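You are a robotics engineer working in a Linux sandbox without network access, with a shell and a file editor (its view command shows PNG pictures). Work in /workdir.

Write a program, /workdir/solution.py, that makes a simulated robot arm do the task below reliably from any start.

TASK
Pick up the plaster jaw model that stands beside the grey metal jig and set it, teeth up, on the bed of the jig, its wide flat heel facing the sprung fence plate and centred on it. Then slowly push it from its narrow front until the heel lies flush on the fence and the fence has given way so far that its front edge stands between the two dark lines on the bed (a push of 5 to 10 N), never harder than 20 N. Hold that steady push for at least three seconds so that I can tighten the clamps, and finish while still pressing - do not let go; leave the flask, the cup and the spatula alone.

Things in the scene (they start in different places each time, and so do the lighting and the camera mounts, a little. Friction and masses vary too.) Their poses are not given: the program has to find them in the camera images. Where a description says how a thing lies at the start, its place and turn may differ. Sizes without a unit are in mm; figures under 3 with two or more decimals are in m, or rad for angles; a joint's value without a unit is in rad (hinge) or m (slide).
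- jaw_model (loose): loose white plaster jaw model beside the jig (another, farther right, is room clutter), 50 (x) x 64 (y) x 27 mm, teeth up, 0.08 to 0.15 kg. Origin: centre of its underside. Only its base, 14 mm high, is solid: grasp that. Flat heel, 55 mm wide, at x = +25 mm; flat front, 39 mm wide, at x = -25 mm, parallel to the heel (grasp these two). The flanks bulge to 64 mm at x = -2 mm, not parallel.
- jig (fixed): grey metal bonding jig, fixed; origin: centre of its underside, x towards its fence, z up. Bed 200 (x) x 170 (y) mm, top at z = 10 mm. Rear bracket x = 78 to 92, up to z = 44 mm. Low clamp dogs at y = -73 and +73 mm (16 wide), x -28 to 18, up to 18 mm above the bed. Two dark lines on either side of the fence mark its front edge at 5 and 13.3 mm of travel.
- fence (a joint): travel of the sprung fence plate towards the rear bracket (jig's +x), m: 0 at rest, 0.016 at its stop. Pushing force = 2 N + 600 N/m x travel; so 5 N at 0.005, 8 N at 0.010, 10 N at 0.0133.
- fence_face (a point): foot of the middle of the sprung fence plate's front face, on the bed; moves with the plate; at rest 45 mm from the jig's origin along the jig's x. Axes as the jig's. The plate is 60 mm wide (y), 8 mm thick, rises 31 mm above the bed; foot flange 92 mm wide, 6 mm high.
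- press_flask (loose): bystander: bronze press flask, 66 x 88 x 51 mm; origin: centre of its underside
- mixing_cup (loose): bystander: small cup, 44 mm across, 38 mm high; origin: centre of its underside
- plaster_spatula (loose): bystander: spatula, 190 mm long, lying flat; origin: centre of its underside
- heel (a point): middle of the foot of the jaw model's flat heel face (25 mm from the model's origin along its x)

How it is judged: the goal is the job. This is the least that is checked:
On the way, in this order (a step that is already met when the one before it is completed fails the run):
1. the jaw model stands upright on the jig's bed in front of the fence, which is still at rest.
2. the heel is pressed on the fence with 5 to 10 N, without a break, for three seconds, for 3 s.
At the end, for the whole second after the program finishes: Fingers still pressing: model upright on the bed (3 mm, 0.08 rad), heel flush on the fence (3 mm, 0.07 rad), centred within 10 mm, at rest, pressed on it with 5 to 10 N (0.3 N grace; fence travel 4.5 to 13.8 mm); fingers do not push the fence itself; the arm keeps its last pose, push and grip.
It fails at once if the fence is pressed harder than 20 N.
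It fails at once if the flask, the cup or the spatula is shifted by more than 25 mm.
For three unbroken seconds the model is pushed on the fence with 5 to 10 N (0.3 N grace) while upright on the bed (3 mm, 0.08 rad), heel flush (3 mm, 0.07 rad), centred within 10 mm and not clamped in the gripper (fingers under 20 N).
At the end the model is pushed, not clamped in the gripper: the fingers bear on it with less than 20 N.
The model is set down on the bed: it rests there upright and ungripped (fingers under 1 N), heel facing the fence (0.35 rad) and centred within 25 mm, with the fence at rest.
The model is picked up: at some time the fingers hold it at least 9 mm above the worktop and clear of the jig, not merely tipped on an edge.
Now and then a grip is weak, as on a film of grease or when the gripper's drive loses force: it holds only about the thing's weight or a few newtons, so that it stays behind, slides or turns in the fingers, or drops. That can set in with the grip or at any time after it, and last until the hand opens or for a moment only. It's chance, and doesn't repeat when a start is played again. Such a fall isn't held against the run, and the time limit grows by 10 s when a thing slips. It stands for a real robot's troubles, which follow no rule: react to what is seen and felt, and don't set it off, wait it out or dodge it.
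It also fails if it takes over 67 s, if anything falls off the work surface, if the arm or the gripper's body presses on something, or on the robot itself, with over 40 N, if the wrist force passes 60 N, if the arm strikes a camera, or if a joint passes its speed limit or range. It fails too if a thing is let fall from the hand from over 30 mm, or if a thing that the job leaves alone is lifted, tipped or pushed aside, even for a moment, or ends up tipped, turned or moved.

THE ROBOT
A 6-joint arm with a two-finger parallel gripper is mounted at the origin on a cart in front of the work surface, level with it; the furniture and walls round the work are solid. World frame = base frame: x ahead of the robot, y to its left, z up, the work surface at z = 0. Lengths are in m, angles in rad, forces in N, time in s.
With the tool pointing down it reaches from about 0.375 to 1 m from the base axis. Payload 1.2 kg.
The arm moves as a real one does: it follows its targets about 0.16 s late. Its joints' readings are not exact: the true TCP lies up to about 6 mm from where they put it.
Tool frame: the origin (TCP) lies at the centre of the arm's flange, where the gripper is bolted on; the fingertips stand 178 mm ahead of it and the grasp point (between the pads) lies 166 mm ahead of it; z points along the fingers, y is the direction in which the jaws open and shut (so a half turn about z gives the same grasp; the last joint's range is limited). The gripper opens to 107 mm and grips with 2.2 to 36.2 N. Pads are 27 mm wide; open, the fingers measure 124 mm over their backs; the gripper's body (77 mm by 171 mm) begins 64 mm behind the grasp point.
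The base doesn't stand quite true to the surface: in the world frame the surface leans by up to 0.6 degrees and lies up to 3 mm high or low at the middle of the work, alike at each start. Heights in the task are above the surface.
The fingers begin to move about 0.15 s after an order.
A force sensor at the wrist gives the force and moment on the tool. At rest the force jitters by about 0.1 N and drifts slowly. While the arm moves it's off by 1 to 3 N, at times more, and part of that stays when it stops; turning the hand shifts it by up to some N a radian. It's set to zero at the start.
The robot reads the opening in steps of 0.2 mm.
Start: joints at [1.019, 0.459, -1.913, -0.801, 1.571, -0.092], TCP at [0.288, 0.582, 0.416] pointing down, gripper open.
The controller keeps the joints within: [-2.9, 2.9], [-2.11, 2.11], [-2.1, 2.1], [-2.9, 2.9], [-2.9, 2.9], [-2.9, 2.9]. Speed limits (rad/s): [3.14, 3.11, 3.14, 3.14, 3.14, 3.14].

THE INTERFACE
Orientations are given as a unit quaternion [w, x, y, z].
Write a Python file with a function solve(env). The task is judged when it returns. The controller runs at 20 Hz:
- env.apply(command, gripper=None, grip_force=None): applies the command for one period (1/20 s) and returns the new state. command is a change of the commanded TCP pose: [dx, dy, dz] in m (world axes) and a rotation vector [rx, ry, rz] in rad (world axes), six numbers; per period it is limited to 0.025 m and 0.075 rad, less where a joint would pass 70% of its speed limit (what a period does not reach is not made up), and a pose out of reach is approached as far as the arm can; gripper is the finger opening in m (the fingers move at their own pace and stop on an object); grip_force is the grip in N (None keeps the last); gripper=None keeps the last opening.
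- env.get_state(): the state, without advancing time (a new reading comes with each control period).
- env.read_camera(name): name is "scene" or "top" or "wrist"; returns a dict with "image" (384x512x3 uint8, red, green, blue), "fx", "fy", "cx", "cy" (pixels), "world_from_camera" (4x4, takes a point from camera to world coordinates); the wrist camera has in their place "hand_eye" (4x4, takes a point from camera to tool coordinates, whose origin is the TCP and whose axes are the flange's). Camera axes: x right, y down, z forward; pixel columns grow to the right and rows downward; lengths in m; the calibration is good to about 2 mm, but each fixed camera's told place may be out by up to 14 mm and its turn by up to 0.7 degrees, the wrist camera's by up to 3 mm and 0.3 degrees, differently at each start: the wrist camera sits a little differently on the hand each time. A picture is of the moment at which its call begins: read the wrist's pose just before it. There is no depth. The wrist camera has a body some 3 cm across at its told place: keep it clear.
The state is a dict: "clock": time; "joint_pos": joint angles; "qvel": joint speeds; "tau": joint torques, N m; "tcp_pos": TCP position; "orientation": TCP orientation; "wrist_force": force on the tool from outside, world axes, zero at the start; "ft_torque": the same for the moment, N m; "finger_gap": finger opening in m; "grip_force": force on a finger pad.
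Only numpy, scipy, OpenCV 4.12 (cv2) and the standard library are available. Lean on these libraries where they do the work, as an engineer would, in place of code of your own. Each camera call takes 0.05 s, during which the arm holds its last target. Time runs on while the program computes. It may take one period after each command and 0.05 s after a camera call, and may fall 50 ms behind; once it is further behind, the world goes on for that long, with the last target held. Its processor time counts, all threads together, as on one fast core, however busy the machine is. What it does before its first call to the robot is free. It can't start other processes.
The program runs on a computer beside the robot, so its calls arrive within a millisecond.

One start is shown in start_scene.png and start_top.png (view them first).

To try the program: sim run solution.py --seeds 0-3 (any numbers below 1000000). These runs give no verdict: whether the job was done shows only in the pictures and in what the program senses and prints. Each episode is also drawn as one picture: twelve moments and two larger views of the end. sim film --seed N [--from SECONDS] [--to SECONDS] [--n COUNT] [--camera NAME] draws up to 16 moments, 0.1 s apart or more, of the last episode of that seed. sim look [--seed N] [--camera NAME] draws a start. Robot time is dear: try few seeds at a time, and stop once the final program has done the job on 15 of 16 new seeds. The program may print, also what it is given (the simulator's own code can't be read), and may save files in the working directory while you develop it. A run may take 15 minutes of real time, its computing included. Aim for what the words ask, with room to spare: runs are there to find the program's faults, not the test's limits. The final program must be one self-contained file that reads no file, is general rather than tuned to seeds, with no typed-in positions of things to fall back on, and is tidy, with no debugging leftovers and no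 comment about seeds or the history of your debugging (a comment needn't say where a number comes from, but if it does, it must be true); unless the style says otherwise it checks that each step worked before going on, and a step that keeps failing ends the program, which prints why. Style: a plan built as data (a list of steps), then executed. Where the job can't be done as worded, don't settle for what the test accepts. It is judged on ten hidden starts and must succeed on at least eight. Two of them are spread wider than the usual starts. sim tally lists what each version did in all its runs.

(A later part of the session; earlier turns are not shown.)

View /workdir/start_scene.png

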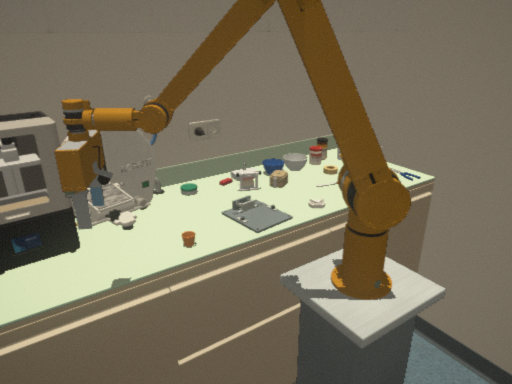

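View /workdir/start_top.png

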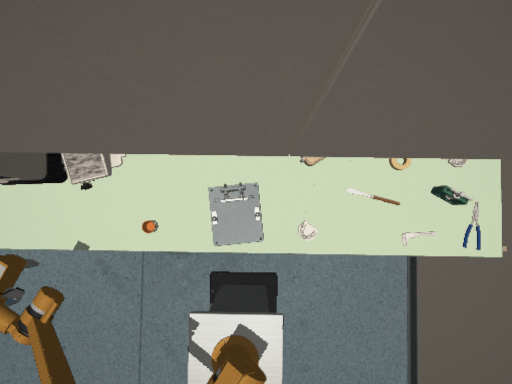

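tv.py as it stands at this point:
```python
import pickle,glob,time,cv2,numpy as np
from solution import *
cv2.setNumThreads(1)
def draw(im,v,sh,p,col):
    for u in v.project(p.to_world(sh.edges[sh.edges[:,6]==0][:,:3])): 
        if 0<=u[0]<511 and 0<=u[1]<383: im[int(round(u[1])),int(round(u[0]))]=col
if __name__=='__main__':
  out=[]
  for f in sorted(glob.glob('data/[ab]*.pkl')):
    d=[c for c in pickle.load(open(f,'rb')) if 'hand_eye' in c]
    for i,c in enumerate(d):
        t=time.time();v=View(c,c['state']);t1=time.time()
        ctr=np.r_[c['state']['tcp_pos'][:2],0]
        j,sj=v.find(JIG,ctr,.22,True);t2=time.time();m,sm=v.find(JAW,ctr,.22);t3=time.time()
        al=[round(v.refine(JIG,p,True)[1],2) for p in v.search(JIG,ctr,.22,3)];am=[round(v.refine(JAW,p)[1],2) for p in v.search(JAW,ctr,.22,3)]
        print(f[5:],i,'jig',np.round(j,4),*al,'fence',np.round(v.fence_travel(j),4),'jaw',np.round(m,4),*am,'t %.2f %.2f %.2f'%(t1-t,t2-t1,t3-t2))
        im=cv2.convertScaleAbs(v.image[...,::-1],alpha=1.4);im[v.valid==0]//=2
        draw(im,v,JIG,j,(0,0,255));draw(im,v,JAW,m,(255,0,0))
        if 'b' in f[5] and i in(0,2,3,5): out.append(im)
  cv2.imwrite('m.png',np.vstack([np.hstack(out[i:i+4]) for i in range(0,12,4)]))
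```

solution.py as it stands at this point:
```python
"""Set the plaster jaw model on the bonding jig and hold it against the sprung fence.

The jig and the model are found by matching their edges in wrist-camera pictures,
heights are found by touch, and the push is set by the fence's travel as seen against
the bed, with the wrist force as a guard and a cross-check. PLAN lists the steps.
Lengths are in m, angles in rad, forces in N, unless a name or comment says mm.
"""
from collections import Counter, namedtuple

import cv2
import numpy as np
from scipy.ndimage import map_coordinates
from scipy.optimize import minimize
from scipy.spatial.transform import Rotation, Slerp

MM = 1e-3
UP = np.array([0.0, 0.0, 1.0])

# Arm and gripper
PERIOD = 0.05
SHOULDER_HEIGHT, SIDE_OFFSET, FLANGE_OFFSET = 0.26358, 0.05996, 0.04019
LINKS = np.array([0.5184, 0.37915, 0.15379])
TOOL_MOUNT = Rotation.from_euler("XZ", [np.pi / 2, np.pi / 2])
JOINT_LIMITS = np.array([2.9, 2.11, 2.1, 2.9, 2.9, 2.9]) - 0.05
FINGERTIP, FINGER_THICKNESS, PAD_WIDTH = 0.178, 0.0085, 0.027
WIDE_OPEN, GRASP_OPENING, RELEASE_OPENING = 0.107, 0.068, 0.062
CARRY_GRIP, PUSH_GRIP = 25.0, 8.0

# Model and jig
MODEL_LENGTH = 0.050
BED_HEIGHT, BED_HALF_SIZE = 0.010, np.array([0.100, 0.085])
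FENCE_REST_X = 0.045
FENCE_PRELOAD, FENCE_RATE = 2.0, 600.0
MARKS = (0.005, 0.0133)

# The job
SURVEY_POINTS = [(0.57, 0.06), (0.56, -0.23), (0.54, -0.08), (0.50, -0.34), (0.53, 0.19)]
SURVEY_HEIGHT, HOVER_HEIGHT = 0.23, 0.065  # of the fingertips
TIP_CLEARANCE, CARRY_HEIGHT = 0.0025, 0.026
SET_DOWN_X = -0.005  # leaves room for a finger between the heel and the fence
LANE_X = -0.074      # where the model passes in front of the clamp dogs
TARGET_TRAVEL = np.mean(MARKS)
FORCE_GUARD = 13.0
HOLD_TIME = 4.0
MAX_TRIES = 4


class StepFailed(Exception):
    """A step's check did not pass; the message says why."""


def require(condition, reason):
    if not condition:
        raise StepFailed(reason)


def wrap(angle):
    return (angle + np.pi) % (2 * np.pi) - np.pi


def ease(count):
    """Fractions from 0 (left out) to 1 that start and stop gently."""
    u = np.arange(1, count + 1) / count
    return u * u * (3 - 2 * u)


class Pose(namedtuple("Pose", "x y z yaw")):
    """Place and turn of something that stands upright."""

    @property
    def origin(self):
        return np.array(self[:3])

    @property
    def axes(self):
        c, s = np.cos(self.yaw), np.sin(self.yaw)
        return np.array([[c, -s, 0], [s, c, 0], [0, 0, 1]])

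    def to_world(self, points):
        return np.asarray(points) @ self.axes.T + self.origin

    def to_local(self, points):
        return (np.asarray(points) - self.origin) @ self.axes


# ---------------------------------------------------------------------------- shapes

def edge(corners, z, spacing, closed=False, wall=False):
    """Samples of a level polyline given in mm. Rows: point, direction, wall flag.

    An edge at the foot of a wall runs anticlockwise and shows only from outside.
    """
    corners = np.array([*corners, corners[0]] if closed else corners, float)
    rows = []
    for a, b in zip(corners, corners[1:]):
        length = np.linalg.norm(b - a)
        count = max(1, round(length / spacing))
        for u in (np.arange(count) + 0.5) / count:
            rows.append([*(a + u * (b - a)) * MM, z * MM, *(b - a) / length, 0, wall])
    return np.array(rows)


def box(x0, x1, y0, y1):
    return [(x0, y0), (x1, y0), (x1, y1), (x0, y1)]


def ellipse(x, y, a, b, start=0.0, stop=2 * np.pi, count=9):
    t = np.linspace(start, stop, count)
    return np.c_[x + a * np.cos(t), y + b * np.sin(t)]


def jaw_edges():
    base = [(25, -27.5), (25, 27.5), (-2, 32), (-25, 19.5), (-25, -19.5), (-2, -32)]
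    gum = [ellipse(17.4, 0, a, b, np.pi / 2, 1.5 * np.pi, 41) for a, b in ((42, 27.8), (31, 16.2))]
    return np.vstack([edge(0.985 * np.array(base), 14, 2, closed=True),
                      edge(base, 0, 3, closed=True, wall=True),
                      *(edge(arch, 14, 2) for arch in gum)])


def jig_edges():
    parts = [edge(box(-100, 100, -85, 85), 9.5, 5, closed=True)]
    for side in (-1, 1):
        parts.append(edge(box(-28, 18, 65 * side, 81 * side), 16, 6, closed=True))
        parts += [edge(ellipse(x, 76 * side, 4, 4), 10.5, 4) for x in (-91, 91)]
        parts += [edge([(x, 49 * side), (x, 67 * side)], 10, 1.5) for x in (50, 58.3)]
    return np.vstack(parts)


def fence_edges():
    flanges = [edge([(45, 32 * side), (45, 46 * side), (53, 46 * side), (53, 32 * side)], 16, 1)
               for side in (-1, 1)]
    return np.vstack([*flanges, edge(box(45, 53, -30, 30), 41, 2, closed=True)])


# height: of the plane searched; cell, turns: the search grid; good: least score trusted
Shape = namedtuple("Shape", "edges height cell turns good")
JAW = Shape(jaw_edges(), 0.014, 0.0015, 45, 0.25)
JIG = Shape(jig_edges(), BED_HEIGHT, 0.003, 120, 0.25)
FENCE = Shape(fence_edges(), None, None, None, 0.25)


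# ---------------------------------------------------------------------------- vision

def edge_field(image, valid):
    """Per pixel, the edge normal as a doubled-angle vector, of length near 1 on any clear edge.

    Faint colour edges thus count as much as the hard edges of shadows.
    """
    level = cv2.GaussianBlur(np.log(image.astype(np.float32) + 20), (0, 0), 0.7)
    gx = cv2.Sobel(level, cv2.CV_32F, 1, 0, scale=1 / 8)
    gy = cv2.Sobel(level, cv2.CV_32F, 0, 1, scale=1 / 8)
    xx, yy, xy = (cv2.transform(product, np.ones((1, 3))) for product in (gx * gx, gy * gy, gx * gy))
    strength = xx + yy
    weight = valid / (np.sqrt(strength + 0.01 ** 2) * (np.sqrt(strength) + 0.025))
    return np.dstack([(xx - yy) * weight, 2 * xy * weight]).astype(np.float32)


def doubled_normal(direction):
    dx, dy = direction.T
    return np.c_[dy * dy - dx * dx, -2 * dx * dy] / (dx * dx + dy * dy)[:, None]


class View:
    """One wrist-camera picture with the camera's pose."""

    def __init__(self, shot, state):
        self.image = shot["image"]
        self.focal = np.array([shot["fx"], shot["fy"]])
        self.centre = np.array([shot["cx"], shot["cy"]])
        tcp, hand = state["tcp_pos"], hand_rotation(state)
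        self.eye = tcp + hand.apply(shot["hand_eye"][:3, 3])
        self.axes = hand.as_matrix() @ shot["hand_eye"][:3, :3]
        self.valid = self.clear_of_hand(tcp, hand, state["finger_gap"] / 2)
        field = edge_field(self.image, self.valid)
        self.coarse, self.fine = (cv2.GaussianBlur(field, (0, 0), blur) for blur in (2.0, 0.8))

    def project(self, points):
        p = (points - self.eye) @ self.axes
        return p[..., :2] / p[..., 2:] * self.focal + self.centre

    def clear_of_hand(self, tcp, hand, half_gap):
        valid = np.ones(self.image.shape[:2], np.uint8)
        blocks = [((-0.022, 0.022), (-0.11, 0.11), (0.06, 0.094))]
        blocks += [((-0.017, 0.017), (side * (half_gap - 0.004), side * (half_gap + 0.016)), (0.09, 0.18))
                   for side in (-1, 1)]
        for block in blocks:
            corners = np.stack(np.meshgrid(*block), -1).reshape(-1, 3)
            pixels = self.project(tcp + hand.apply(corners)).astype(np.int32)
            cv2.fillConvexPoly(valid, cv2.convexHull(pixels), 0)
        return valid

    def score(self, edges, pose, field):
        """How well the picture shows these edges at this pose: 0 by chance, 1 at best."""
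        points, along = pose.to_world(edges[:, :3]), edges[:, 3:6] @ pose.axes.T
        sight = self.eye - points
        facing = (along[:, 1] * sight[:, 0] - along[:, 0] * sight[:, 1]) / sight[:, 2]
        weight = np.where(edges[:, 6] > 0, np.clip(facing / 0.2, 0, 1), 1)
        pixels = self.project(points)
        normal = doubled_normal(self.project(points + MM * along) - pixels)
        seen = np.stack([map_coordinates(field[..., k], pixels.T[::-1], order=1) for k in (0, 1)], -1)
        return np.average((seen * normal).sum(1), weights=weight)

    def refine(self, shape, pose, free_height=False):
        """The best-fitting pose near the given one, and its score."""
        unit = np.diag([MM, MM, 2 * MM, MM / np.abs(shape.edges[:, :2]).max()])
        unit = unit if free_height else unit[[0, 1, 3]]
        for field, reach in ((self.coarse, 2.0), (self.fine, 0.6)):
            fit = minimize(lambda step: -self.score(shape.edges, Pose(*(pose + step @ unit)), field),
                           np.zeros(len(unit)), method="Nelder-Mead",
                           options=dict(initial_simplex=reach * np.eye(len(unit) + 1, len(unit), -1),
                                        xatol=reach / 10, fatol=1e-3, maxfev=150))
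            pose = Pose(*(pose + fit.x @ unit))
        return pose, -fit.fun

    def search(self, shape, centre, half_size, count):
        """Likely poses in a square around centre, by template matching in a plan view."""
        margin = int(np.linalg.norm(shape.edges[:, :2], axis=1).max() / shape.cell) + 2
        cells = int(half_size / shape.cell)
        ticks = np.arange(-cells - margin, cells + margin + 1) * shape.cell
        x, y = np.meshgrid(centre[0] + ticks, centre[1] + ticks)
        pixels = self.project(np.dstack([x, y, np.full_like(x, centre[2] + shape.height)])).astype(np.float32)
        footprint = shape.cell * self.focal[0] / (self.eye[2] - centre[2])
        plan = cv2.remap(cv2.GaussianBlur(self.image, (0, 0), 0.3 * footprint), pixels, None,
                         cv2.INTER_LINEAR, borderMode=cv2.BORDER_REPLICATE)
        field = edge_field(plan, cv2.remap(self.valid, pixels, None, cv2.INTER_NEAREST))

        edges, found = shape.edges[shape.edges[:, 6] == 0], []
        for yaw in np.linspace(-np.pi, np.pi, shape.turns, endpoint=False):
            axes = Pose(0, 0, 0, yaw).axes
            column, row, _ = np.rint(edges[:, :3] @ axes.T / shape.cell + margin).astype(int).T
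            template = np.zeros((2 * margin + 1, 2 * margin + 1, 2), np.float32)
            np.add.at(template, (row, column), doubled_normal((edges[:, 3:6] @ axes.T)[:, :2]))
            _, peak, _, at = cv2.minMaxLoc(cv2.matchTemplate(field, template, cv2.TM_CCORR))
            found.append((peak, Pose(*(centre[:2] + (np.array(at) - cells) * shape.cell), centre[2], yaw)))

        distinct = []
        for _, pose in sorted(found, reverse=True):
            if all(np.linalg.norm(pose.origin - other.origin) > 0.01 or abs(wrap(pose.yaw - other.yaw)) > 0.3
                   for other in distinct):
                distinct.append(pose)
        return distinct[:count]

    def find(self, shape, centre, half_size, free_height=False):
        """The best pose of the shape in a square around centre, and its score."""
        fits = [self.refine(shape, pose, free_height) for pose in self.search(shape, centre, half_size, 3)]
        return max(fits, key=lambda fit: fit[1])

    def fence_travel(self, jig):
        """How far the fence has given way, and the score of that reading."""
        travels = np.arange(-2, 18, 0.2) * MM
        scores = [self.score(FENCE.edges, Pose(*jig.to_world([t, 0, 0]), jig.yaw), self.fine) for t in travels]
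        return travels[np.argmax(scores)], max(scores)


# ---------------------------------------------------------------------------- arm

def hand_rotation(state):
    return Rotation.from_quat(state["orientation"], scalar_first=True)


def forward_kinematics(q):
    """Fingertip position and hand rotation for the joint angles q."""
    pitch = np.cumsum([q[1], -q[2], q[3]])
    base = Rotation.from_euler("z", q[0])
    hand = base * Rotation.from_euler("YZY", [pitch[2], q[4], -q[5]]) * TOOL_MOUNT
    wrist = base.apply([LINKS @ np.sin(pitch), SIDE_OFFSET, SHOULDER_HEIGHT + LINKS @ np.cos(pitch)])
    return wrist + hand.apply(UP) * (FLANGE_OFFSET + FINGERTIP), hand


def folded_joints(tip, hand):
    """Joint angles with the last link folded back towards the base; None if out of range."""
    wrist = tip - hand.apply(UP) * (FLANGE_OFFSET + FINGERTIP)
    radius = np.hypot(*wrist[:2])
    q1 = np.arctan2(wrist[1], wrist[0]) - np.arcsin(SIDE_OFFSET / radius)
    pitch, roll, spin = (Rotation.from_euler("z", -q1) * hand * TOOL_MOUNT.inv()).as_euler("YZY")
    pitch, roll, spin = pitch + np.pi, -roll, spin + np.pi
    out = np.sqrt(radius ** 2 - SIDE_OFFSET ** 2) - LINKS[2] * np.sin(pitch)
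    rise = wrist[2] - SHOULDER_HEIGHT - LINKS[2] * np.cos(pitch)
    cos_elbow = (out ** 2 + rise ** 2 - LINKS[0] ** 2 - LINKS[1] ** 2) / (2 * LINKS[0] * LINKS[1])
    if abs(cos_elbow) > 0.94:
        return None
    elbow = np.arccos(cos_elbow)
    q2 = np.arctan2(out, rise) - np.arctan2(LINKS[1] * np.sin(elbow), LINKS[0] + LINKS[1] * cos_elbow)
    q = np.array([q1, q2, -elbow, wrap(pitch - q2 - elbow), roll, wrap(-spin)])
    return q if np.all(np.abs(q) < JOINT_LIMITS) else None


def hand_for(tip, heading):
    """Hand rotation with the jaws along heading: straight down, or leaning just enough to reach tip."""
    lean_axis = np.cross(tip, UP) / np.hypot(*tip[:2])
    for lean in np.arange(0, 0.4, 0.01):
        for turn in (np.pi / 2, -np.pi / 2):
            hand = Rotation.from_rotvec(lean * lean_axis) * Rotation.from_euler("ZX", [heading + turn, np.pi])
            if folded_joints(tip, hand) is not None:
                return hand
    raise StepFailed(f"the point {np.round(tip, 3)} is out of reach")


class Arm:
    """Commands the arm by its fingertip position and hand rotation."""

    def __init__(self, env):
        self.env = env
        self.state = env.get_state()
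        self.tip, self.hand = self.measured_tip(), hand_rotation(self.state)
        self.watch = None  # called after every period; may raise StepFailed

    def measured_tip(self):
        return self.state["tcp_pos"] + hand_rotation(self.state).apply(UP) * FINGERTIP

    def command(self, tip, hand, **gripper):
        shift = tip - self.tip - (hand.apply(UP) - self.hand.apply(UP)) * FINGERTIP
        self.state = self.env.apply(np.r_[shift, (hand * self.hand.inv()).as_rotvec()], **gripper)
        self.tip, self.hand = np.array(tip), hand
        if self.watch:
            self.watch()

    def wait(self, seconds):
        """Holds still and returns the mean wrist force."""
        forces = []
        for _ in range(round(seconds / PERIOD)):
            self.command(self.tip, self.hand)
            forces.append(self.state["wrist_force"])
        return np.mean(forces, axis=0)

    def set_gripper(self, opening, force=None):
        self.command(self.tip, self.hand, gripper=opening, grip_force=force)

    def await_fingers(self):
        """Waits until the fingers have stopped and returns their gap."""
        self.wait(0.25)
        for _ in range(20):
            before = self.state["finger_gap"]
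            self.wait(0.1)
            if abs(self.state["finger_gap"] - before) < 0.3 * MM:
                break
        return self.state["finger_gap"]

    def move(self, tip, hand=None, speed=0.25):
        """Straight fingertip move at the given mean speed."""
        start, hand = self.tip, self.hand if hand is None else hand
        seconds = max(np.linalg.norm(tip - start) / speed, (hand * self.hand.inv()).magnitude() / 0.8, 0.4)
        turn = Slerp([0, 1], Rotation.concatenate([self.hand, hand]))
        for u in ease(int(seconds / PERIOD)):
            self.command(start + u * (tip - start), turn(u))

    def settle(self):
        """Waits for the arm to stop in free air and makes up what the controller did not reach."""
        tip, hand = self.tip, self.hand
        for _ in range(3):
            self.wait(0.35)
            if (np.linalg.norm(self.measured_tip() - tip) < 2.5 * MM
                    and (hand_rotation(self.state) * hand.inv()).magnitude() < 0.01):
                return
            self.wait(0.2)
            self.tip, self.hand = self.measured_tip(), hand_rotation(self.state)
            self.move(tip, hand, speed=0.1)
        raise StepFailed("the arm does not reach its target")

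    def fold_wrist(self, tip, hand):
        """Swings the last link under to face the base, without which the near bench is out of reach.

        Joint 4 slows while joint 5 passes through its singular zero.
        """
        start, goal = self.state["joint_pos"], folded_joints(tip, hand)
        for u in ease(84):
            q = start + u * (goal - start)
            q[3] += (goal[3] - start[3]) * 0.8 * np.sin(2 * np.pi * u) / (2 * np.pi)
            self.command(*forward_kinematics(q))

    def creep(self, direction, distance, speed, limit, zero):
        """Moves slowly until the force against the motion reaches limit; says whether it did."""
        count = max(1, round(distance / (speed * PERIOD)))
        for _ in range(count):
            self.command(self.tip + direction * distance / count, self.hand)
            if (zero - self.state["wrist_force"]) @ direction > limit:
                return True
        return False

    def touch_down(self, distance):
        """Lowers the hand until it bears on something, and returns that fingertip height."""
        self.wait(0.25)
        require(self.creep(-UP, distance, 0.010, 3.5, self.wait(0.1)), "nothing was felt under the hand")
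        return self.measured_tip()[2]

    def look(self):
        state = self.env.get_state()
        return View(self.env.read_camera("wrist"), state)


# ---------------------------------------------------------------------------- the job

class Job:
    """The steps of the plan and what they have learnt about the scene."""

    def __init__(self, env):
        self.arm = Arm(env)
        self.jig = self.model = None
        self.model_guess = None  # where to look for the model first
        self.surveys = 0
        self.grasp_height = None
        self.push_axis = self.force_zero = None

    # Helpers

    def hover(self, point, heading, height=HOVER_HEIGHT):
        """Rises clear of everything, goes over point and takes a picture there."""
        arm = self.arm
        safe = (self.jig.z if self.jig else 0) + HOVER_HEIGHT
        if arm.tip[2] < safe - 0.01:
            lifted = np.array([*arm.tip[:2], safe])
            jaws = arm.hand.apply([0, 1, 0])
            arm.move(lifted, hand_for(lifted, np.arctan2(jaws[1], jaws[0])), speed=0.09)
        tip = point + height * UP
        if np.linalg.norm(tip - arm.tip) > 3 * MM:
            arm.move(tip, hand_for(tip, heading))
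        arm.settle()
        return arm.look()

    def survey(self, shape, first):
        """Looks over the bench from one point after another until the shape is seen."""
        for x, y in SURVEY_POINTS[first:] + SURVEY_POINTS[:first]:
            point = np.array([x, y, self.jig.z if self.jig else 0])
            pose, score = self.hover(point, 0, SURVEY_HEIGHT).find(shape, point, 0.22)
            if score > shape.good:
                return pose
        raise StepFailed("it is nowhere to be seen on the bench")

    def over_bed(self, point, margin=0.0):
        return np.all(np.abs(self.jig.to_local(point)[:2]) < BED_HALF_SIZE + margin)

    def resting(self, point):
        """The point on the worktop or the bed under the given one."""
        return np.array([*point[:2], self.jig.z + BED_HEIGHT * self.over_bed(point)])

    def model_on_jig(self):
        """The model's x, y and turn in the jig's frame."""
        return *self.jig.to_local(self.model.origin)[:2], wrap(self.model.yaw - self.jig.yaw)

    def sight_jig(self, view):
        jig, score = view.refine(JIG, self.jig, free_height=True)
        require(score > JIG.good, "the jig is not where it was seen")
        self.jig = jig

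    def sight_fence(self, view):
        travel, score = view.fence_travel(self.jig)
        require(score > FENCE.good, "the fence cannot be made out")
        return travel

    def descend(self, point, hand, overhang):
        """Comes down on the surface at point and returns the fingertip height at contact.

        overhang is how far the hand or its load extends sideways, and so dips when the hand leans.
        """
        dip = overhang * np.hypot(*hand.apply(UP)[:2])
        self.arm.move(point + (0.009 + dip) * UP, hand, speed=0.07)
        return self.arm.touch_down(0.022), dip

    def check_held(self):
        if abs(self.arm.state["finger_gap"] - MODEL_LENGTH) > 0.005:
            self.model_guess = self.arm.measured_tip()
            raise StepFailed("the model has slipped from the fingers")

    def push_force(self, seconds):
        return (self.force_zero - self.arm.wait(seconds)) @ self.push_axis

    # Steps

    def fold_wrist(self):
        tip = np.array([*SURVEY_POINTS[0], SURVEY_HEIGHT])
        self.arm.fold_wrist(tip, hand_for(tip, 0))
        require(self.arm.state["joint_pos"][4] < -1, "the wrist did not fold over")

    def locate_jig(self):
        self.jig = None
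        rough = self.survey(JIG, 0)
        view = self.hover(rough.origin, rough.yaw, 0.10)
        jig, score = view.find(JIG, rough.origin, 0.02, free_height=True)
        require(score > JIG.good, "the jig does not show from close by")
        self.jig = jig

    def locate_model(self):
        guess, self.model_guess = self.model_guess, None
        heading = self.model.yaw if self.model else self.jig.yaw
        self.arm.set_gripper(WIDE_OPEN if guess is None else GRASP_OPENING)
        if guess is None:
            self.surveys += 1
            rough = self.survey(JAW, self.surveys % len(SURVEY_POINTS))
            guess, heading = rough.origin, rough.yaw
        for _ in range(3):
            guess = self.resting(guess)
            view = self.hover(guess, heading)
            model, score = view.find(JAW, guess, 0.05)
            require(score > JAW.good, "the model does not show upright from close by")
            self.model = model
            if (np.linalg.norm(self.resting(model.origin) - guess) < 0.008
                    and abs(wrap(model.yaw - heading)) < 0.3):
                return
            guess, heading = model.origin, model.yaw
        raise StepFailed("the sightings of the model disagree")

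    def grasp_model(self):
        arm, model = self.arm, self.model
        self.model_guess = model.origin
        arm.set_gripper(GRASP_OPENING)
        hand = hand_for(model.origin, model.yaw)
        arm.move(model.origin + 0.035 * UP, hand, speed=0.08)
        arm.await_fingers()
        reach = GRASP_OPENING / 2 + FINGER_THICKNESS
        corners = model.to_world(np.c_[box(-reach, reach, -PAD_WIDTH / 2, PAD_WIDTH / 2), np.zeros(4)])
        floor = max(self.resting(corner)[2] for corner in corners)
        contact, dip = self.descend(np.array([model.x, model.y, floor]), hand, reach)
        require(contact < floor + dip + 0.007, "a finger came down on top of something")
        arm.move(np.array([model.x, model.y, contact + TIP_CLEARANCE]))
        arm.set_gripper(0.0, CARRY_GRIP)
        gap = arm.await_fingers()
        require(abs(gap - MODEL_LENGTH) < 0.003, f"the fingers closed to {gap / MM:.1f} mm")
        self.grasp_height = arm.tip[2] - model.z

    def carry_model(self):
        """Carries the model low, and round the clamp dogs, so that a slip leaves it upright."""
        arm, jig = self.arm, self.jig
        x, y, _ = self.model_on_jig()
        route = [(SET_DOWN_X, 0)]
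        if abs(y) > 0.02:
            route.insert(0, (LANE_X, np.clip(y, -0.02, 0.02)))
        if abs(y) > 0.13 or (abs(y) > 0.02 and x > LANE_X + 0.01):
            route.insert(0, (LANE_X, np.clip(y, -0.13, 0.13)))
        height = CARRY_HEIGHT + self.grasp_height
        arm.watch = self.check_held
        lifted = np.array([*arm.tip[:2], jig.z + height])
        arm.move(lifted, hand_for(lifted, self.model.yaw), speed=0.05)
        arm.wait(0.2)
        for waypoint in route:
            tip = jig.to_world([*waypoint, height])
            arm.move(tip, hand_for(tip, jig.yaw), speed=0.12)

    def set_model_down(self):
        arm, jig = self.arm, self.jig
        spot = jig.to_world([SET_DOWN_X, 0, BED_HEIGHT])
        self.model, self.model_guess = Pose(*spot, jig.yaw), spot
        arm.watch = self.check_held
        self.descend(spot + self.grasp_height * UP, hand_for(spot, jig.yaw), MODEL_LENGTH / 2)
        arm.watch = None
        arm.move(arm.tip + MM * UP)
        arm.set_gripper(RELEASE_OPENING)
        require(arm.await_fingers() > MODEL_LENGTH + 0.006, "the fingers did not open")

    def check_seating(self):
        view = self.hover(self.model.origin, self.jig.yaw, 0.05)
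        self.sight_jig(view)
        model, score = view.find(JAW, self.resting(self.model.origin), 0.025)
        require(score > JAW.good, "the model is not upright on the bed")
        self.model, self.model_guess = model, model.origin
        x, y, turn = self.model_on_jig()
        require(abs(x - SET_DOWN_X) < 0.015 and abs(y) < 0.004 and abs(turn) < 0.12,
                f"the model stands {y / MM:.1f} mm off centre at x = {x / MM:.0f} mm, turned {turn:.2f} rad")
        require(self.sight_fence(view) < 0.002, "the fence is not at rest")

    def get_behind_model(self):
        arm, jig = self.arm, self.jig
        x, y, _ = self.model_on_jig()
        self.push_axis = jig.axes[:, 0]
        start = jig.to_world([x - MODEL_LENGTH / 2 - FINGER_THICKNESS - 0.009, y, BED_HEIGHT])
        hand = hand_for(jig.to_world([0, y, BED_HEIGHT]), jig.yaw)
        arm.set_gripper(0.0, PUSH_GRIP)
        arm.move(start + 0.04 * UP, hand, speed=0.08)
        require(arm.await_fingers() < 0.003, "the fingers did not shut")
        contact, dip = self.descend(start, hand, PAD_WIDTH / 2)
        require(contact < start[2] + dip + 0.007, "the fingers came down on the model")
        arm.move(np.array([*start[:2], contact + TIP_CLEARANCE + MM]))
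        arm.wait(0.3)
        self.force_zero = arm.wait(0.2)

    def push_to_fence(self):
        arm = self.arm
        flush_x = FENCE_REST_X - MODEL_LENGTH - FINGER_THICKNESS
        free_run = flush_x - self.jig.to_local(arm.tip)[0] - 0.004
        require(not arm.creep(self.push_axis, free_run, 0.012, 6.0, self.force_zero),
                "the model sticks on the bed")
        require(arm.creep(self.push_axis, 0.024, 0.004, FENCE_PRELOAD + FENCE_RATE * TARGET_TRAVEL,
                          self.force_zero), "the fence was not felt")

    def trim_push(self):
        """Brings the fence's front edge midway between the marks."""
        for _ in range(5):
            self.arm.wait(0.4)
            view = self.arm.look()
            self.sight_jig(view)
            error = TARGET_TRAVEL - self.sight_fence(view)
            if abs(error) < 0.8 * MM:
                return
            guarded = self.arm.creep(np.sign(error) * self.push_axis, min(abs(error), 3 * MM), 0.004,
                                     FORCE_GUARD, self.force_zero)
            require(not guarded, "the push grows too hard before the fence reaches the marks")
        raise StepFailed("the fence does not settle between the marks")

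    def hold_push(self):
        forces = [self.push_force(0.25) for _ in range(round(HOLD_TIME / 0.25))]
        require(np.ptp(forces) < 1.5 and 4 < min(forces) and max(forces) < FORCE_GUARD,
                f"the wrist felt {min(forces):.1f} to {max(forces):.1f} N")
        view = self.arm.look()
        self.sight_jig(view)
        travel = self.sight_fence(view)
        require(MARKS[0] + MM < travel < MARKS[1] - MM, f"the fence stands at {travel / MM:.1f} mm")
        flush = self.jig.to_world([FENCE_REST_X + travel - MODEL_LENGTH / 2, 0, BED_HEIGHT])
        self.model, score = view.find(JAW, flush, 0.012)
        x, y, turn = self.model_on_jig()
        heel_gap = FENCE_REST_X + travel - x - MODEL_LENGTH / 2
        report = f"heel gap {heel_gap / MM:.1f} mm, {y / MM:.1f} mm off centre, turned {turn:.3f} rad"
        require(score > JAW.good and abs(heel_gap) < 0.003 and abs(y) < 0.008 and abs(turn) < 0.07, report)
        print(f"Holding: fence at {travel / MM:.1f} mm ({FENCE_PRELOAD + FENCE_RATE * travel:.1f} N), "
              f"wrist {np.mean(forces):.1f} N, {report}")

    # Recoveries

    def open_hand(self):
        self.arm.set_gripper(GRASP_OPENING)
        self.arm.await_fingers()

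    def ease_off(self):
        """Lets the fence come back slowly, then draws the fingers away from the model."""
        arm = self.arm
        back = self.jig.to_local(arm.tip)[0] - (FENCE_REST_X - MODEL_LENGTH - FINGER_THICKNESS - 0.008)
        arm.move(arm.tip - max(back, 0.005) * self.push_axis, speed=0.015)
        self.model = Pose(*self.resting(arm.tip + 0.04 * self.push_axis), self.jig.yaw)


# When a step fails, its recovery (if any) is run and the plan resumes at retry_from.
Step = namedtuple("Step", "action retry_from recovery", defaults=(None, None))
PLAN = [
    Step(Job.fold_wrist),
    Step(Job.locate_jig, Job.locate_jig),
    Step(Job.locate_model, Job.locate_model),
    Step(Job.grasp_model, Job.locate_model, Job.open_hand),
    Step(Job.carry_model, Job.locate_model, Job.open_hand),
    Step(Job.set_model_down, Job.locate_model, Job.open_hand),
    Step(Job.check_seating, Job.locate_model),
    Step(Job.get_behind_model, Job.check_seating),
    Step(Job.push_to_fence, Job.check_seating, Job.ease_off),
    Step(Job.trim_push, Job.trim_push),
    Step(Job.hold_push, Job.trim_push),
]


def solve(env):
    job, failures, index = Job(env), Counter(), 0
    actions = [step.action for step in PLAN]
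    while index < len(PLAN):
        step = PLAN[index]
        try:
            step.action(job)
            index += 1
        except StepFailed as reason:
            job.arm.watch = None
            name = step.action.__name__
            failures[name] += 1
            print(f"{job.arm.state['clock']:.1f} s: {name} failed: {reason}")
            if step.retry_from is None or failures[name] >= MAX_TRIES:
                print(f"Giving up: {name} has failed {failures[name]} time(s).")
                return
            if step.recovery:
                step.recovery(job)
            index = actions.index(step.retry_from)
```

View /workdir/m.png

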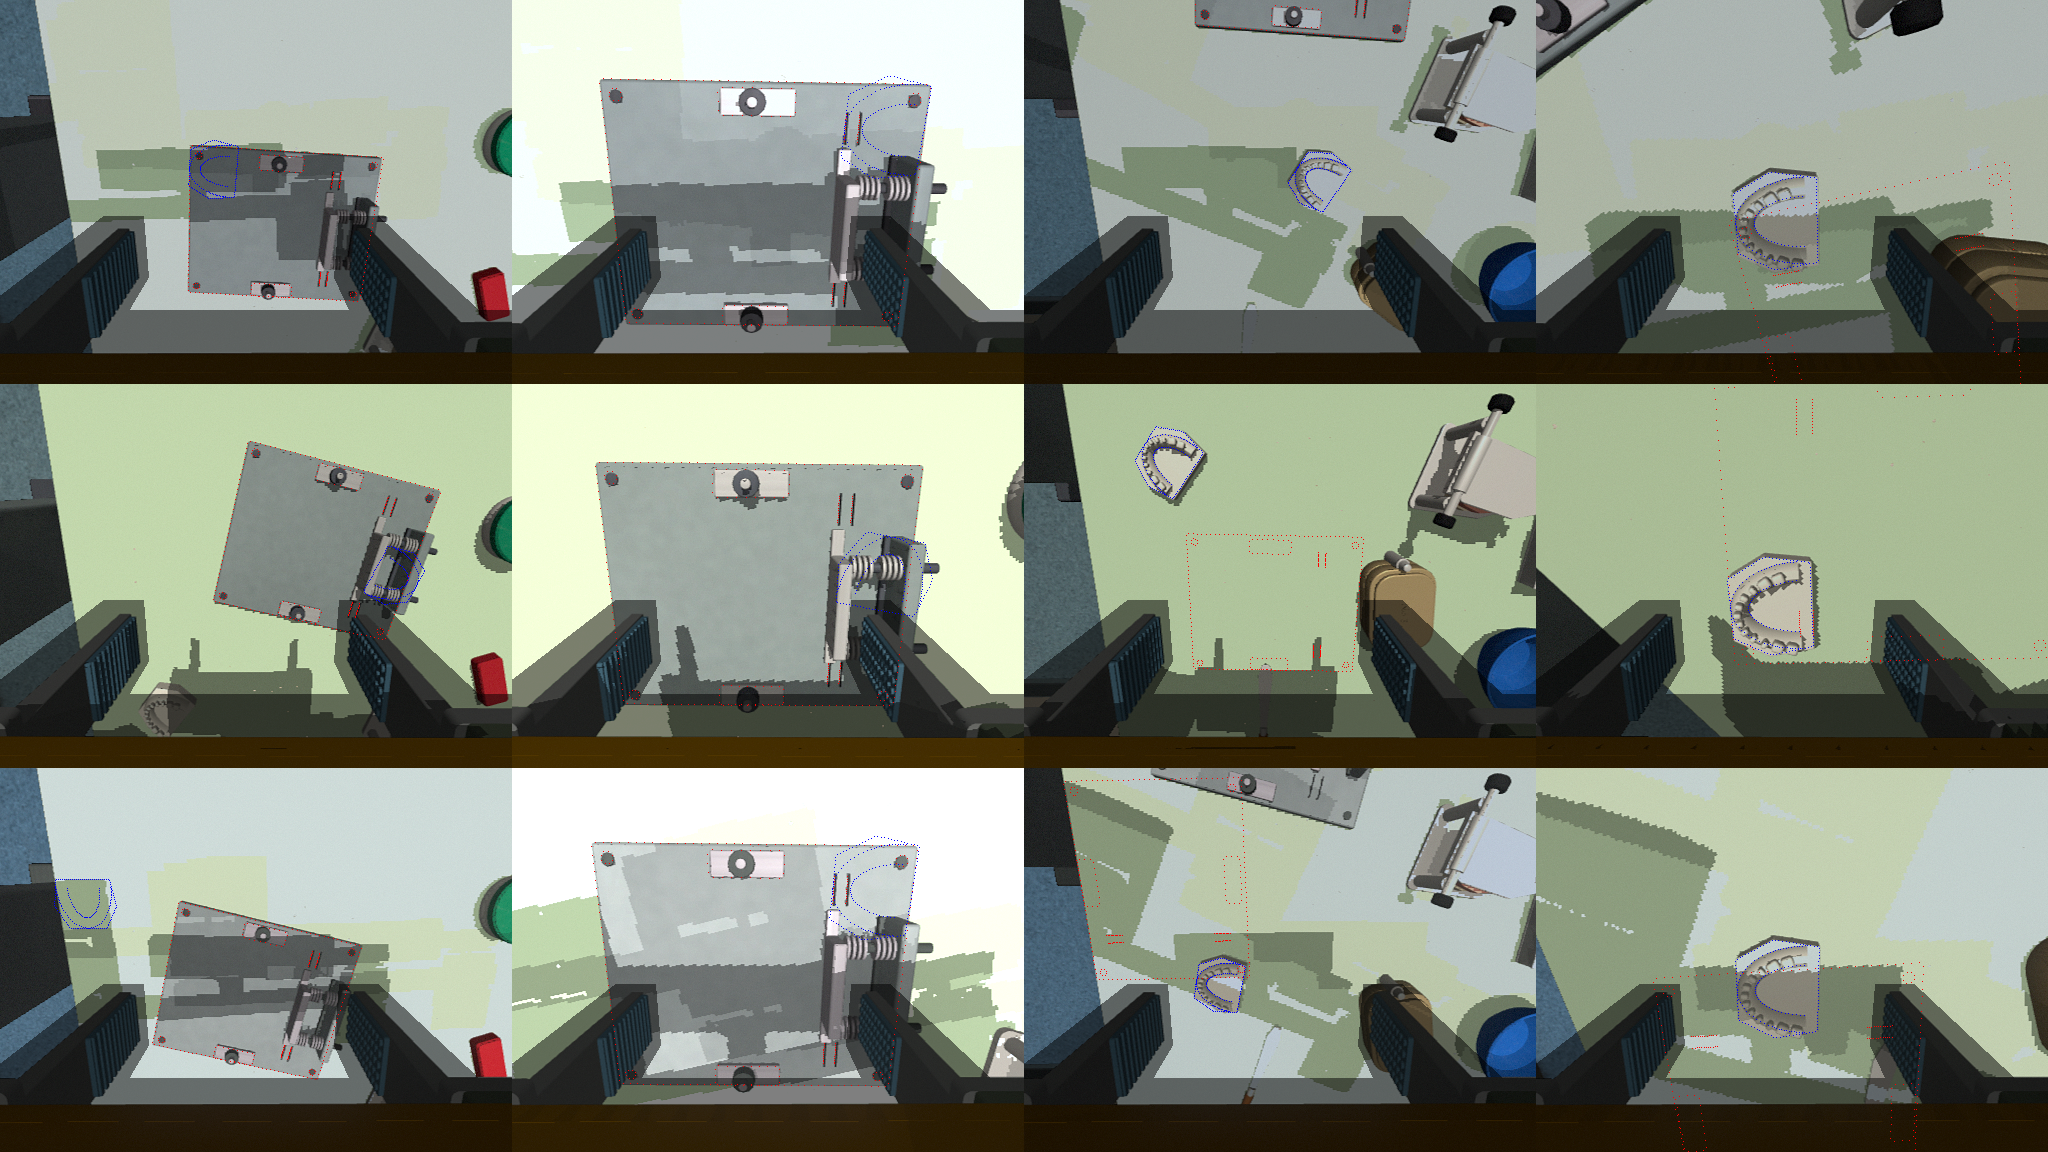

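```bash
cd /workdir; python3 - <<'E'
s=open('solution.py').read()
a=s.index("        edges, found = shape.edges[shape");b=s.index("    def fence_travel")
s=s[:a]+'''        size = fft.next_fast_len(len(ticks))
        spectrum = fft.fft2(field, (size, size))

        edges = shape.edges[shape.edges[:, 6] == 0]
        yaws = np.linspace(-np.pi, np.pi, shape.turns, endpoint=False)
        match = np.empty((shape.turns, 2 * cells + 1, 2 * cells + 1), np.float32)
        for k, yaw in enumerate(yaws):
            axes = Pose(0, 0, 0, yaw).axes
            column, row, _ = np.rint(edges[:, :3] @ axes.T / shape.cell + margin).astype(int).T
            template = np.zeros((2 * margin + 1, 2 * margin + 1), np.complex64)
            np.add.at(template, (row, column), doubled_normal((edges[:, 3:6] @ axes.T)[:, :2]))
            product = spectrum * fft.fft2(template, (size, size)).conj()
            match[k] = fft.ifft2(product).real[:2 * cells + 1, :2 * cells + 1]

        poses = []
        for _ in range(count):
            k, row, column = np.unravel_index(match.argmax(), match.shape)
            poses.append(Pose(*(centre[:2] + (np.array([column, row]) - cells) * shape.cell), centre[2], yaws[k]))
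            similar = np.abs(wrap(yaws - yaws[k])) < 0.6
            match[similar, max(row - 8, 0):row + 9, max(column - 8, 0):column + 9] = -np.inf
        return poses

    def find(self, shape, centre, half_size, free_height=False, candidates=2):
        """The best pose of the shape in a square around centre, and its score."""
        poses = self.search(shape, centre, half_size, candidates)
        return max((self.refine(shape, pose, free_height) for pose in poses), key=lambda fit: fit[1])

'''+s[b:]
s=s.replace("cv2.INTER_NEAREST))\n\n        size","cv2.INTER_NEAREST))\n        field = field.view(np.complex64)[..., 0]\n        size")
s=s.replace("from scipy.ndimage import map_coordinates\n","from scipy import fft\nfrom scipy.ndimage import map_coordinates\n")
s=s.replace('''    dx, dy = direction.T
    return np.c_[dy * dy - dx * dx, -2 * dx * dy] / (dx * dx + dy * dy)[:, None]''','''    """What edge_field shows, as a complex number, on edges that run in these directions."""
    along = direction[:, 0] + 1j * direction[:, 1]
    return -along / along.conj()''')
s=s.replace("(seen * normal).sum(1), weights=weight","seen[:, 0] * normal.real + seen[:, 1] * normal.imag, weights=weight")
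s=s.replace("0.0015, 45, 0.25)","0.0015, 45, 0.33)").replace("0.003, 120, 0.25)","0.004, 90, 0.25)")
s=s.replace("find(shape, point, 0.22)\n            if score > shape.good:","find(shape, point, 0.22, candidates=5)\n            if score > shape.good + 0.05:")
open('solution.py','w').write(s)
s=open('tv.py').read().replace(".22,True);",".22,False,5);").replace("JAW,ctr,.22);","JAW,ctr,.22,False,5);").replace(".22,3)",".22,5)")
open('tv.py','w').write(s)
E
python3 tv.py; python3 - <<'E'
import cProfile,pickle,numpy as np,cv2
from solution import *
cv2.setNumThreads(1)
c=pickle.load(open('data/b478745.pkl','rb'))[4];v=View(c,c['state']);ctr=np.r_[c['state']['tcp_pos'][:2],0]
import time
for sh in(JAW,JIG):
  t=time.time();p=v.search(sh,ctr,.22,5);t1=time.time();v.refine(sh,p[0]);print(t1-t,time.time()-t1)
E
```

```text
a474526.pkl 0 jig [ 0.5409  0.1874  0.     -0.1249] 0.26 0.35 0.47 0.19 0.17 fence [-0.0006  0.4391] jaw [ 0.5932  0.3181  0.     -1.4195] 0.3 0.24 0.26 0.23 0.23 t 0.05 0.36 0.48
a474526.pkl 1 jig [0.5377 0.0152 0.     3.0036] 0.2 0.17 0.19 0.14 0.19 fence [0.0146 0.0686] jaw [ 0.6942 -0.2706  0.     -0.2589] 0.31 0.31 0.3 0.32 0.27 t 0.03 0.32 0.44
a474526.pkl 2 jig [ 0.5803 -0.1112  0.      0.0036] 0.14 0.19 0.21 0.17 0.1 fence [-0.0008  0.0662] jaw [ 0.8189 -0.3082  0.     -0.0611] 0.34 0.33 0.29 0.31 0.26 t 0.02 0.29 0.38
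a474526.pkl 3 jig [ 0.5874  0.1821  0.     -0.1564] 0.2 0.19 0.16 0.15 0.18 fence [4.000e-04 4.101e-01] jaw [0.8233 0.1094 0.     0.4649] 0.32 0.32 0.3 0.26 0.33 t 0.02 0.35 0.54
a478745.pkl 0 jig [ 0.5818  0.0145  0.     -0.066 ] 0.63 0.49 0.32 0.2 0.26 fence [0.0006 0.557 ] jaw [ 0.662   0.0676  0.     -3.1671] 0.3 0.25 0.27 0.28 0.32 t 0.02 0.37 0.48
a478745.pkl 1 jig [ 0.579   0.0199  0.     -0.0687] 0.62 0.5 0.33 0.29 0.32 fence [0.0006 0.5556] jaw [ 0.6676 -0.3055  0.     -1.2556] 0.3 0.35 0.29 0.31 0.3 t 0.01 0.21 0.39
a478745.pkl 2 jig [ 0.581   0.0196  0.     -0.0674] 0.18 0.2 0.15 0.36 0.21 fence [4.000e-04 4.683e-01] jaw [ 0.5941 -0.2076  0.     -0.5543] 0.54 0.32 0.33 0.2 0.26 t 0.01 0.24 0.35
a478745.pkl 3 jig [ 0.5838  0.0149  0.     -0.0652] 0.37 0.22 0.26 0.2 0.17 fence [-0.001   0.1449] jaw [ 0.662   0.0666  0.     -0.0271] 0.32 0.38 0.31 0.31 0.28 t 0.01 0.25 0.38
a487003.pkl 0 jig [ 0.6236  0.0881  0.     -0.2366] 0.42 0.55 0.25 0.2 0.21 fence [-2.000e-04  4.719e-01] jaw [ 0.7179  0.3745  0.     -2.6172] 0.25 0.27 0.25 0.26 0.23 t 0.01 0.26 0.33
a487003.pkl 1 jig [ 0.6003  0.0618  0.     -1.815 ] 0.32 0.16 0.18 0.13 0.13 fence [0.0168 0.3878] jaw [ 0.6783  0.0145  0.     -0.0752] 0.36 0.31 0.31 0.32 0.28 t 0.01 0.25 0.33
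a487003.pkl 2 jig [ 0.7517 -0.2357  0.     -0.3055] 0.16 0.12 0.16 0.15 0.13 fence [0.0072 0.0939] jaw [ 0.6799  0.0142  0.     -0.0632] 0.3 0.32 0.27 0.29 0.27 t 0.01 0.24 0.31
a487003.pkl 3 jig [ 0.6244  0.0885  0.     -0.2388] 0.18 0.32 0.25 0.19 0.14 fence [2.000e-04 4.163e-01] jaw [0.8154 0.091  0.     1.1707] 0.31 0.28 0.3 0.25 0.27 t 0.01 0.23 0.34
a497712.pkl 0 jig [ 0.5559  0.0139  0.     -0.2446] 0.53 0.4 0.2 0.25 0.27 fence [-0.0008  0.5084] jaw [0.481  0.3197 0.     1.0924] 0.34 0.35 0.31 0.33 0.34 t 0.02 0.41 0.53
a497712.pkl 1 jig [ 0.554   0.0144  0.     -0.2402] 0.49 0.36 0.27 0.2 0.19 fence [-0.0016  0.3731] jaw [ 0.4916 -0.2501  0.     -0.2113] 0.5 0.29 0.28 0.31 0.31 t 0.02 0.30 0.41
a497712.pkl 2 jig [ 0.5548  0.0137  0.     -0.2347] 0.37 0.23 0.28 0.3 0.12 fence [-0.0002  0.1699] jaw [ 0.8124 -0.3101  0.     -1.6344] 0.32 0.36 0.33 0.29 0.36 t 0.02 0.34 0.47
a497712.pkl 3 jig [0.6493 0.3027 0.     0.2154] 0.16 0.16 0.16 0.16 0.12 fence [0.0036 0.0407] jaw [0.8195 0.1078 0.     0.5862] 0.25 0.33 0.33 0.3 0.28 t 0.01 0.23 0.32
b478745.pkl 0 jig [ 0.584   0.017   0.     -0.0664] 0.55 0.41 0.32 0.28 0.27 fence [0.0012 0.5949] jaw [ 0.605   0.0101  0.     -0.0392] 0.26 0.26 0.27 0.27 0.23 t 0.01 0.22 0.31
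b478745.pkl 1 jig [ 0.5841  0.0175  0.     -0.0639] 0.57 0.28 0.38 0.18 0.21 fence [0.0012 0.5406] jaw [ 0.6618  0.0722  0.     -0.1269] 0.24 0.21 0.22 0.17 0.18 t 0.01 0.28 0.38
b478745.pkl 2 jig [ 0.5852  0.0188  0.     -0.065 ] 0.48 0.15 0.12 0.29 0.18 fence [0.001  0.4775] jaw [ 0.6625  0.0718  0.     -0.1147] 0.25 0.19 0.19 0.14 0.17 t 0.01 0.22 0.28
b478745.pkl 3 jig [ 0.4383 -0.1338  0.     -1.5567] 0.17 0.18 0.18 0.16 0.18 fence [ 0.0178 -0.0001] jaw [ 0.5976 -0.2056  0.     -0.547 ] 0.55 0.26 0.25 0.27 0.27 t 0.01 0.24 0.48
b478745.pkl 4 jig [ 0.517  -0.1444  0.     -0.0639] 0.14 0.16 0.08 0.1 0.15 fence [0.0052 0.0127] jaw [ 0.5971 -0.2067  0.     -0.5604] 0.5 0.25 0.2 0.2 0.22 t 0.02 0.44 0.34
b478745.pkl 5 jig [ 0.6346 -0.1537  0.      3.0483] 0.09 0.09 0.06 0.09 0.05 fence [0.0178 0.0043] jaw [ 0.5978 -0.2068  0.     -0.5569] 0.48 0.12 0.48 0.18 0.19 t 0.01 0.30 0.44
b487003.pkl 0 jig [ 0.6276  0.0897  0.     -0.2365] 0.46 0.54 0.32 0.3 0.21 fence [0.0006 0.5672] jaw [0.7076 0.0583 0.     2.7333] 0.22 0.26 0.22 0.2 0.2 t 0.02 0.24 0.42
b487003.pkl 1 jig [ 0.6273  0.089   0.     -0.2397] 0.4 0.54 0.22 0.27 0.3 fence [0.0006 0.5112] jaw [0.8261 0.1048 0.     0.8057] 0.27 0.28 0.3 0.27 0.15 t 0.01 0.32 0.45
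b487003.pkl 2 jig [ 0.6278  0.0892  0.     -0.2388] 0.31 0.46 0.2 0.16 0.26 fence [0.0006 0.5628] jaw [ 0.713   0.1284  0.     -0.2804] 0.22 0.14 0.13 0.18 0.17 t 0.01 0.31 0.43
b487003.pkl 3 jig [ 0.5437 -0.249   0.     -3.1668] 0.21 0.22 0.13 0.15 0.14 fence [0.0132 0.0078] jaw [ 0.4475 -0.1024  0.     -0.6545] 0.5 0.29 0.29 0.31 0.24 t 0.01 0.30 0.35
b487003.pkl 4 jig [ 0.2693 -0.0378  0.      1.5798] 0.12 0.09 0.09 0.08 0.09 fence [0.0022 0.0147] jaw [ 0.447  -0.103   0.     -0.6443] 0.56 0.26 0.3 0.56 0.25 t 0.02 0.31 0.35
b487003.pkl 5 jig [ 0.5413 -0.124   0.      2.4226] 0.06 0.08 0.06 0.06 0.05 fence [0.0148 0.0983] jaw [ 0.4473 -0.1032  0.     -0.6435] 0.54 0.29 0.23 0.15 0.24 t 0.01 0.28 0.37
b497712.pkl 0 jig [ 0.5549  0.0165  0.     -0.2368] 0.59 0.43 0.3 0.16 0.22 fence [4.000e-04 4.573e-01] jaw [0.3839 0.1195 0.     1.5712] 0.28 0.28 0.27 0.26 0.25 t 0.01 0.24 0.32
b497712.pkl 1 jig [ 0.556   0.0165  0.     -0.2357] 0.38 0.52 0.24 0.3 0.21 fence [-0.0008  0.477 ] jaw [ 0.5706 -0.0057  0.      1.464 ] 0.21 0.18 0.19 0.21 0.23 t 0.01 0.28 0.37
b497712.pkl 2 jig [ 0.5553  0.0169  0.     -0.2411] 0.45 0.22 0.23 0.16 0.13 fence [4.000e-04 5.123e-01] jaw [ 0.6402  0.0562  0.     -0.2805] 0.21 0.14 0.21 0.13 0.19 t 0.01 0.23 0.30
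b497712.pkl 3 jig [ 0.4404 -0.1413  0.     -1.5512] 0.2 0.19 0.17 0.23 0.16 fence [0.016  0.0554] jaw [ 0.4913 -0.2479  0.     -0.1998] 0.55 0.3 0.29 0.55 0.27 t 0.01 0.34 0.33
b497712.pkl 4 jig [ 0.4413 -0.1785  0.      1.5737] 0.13 0.16 0.14 0.1 0.1 fence [0.0052 0.0263] jaw [ 0.4916 -0.2471  0.     -0.2096] 0.56 0.27 0.22 0.23 0.18 t 0.01 0.34 0.44
b497712.pkl 5 jig [ 0.4537 -0.3118  0.     -0.198 ] 0.07 0.04 0.06 0.07 0.05 fence [0.0158 0.0396] jaw [ 0.4924 -0.2472  0.     -0.1979] 0.55 0.08 0.55 0.09 0.21 t 0.01 0.30 0.51
b497712.pkl 6 jig [ 0.5042 -0.336   0.      1.42  ] 0.05 0.04 0.03 0.05 0.03 fence [0.0112 0.0242] jaw [ 0.4927 -0.2473  0.     -0.2047] 0.53 0.07 0.27 0.1 0.21 t 0.01 0.25 0.38
b497712.pkl 7 jig [ 0.412  -0.2666  0.      0.9193] 0.02 0.03 0.05 0.04 0.05 fence [-0.001   0.0519] jaw [ 0.4928 -0.2473  0.     -0.2123] 0.52 0.08 0.26 0.08 0.19 t 0.01 0.31 0.37
0.2063140869140625 0.03413200378417969
0.09215736389160156 0.03769087791442871
```

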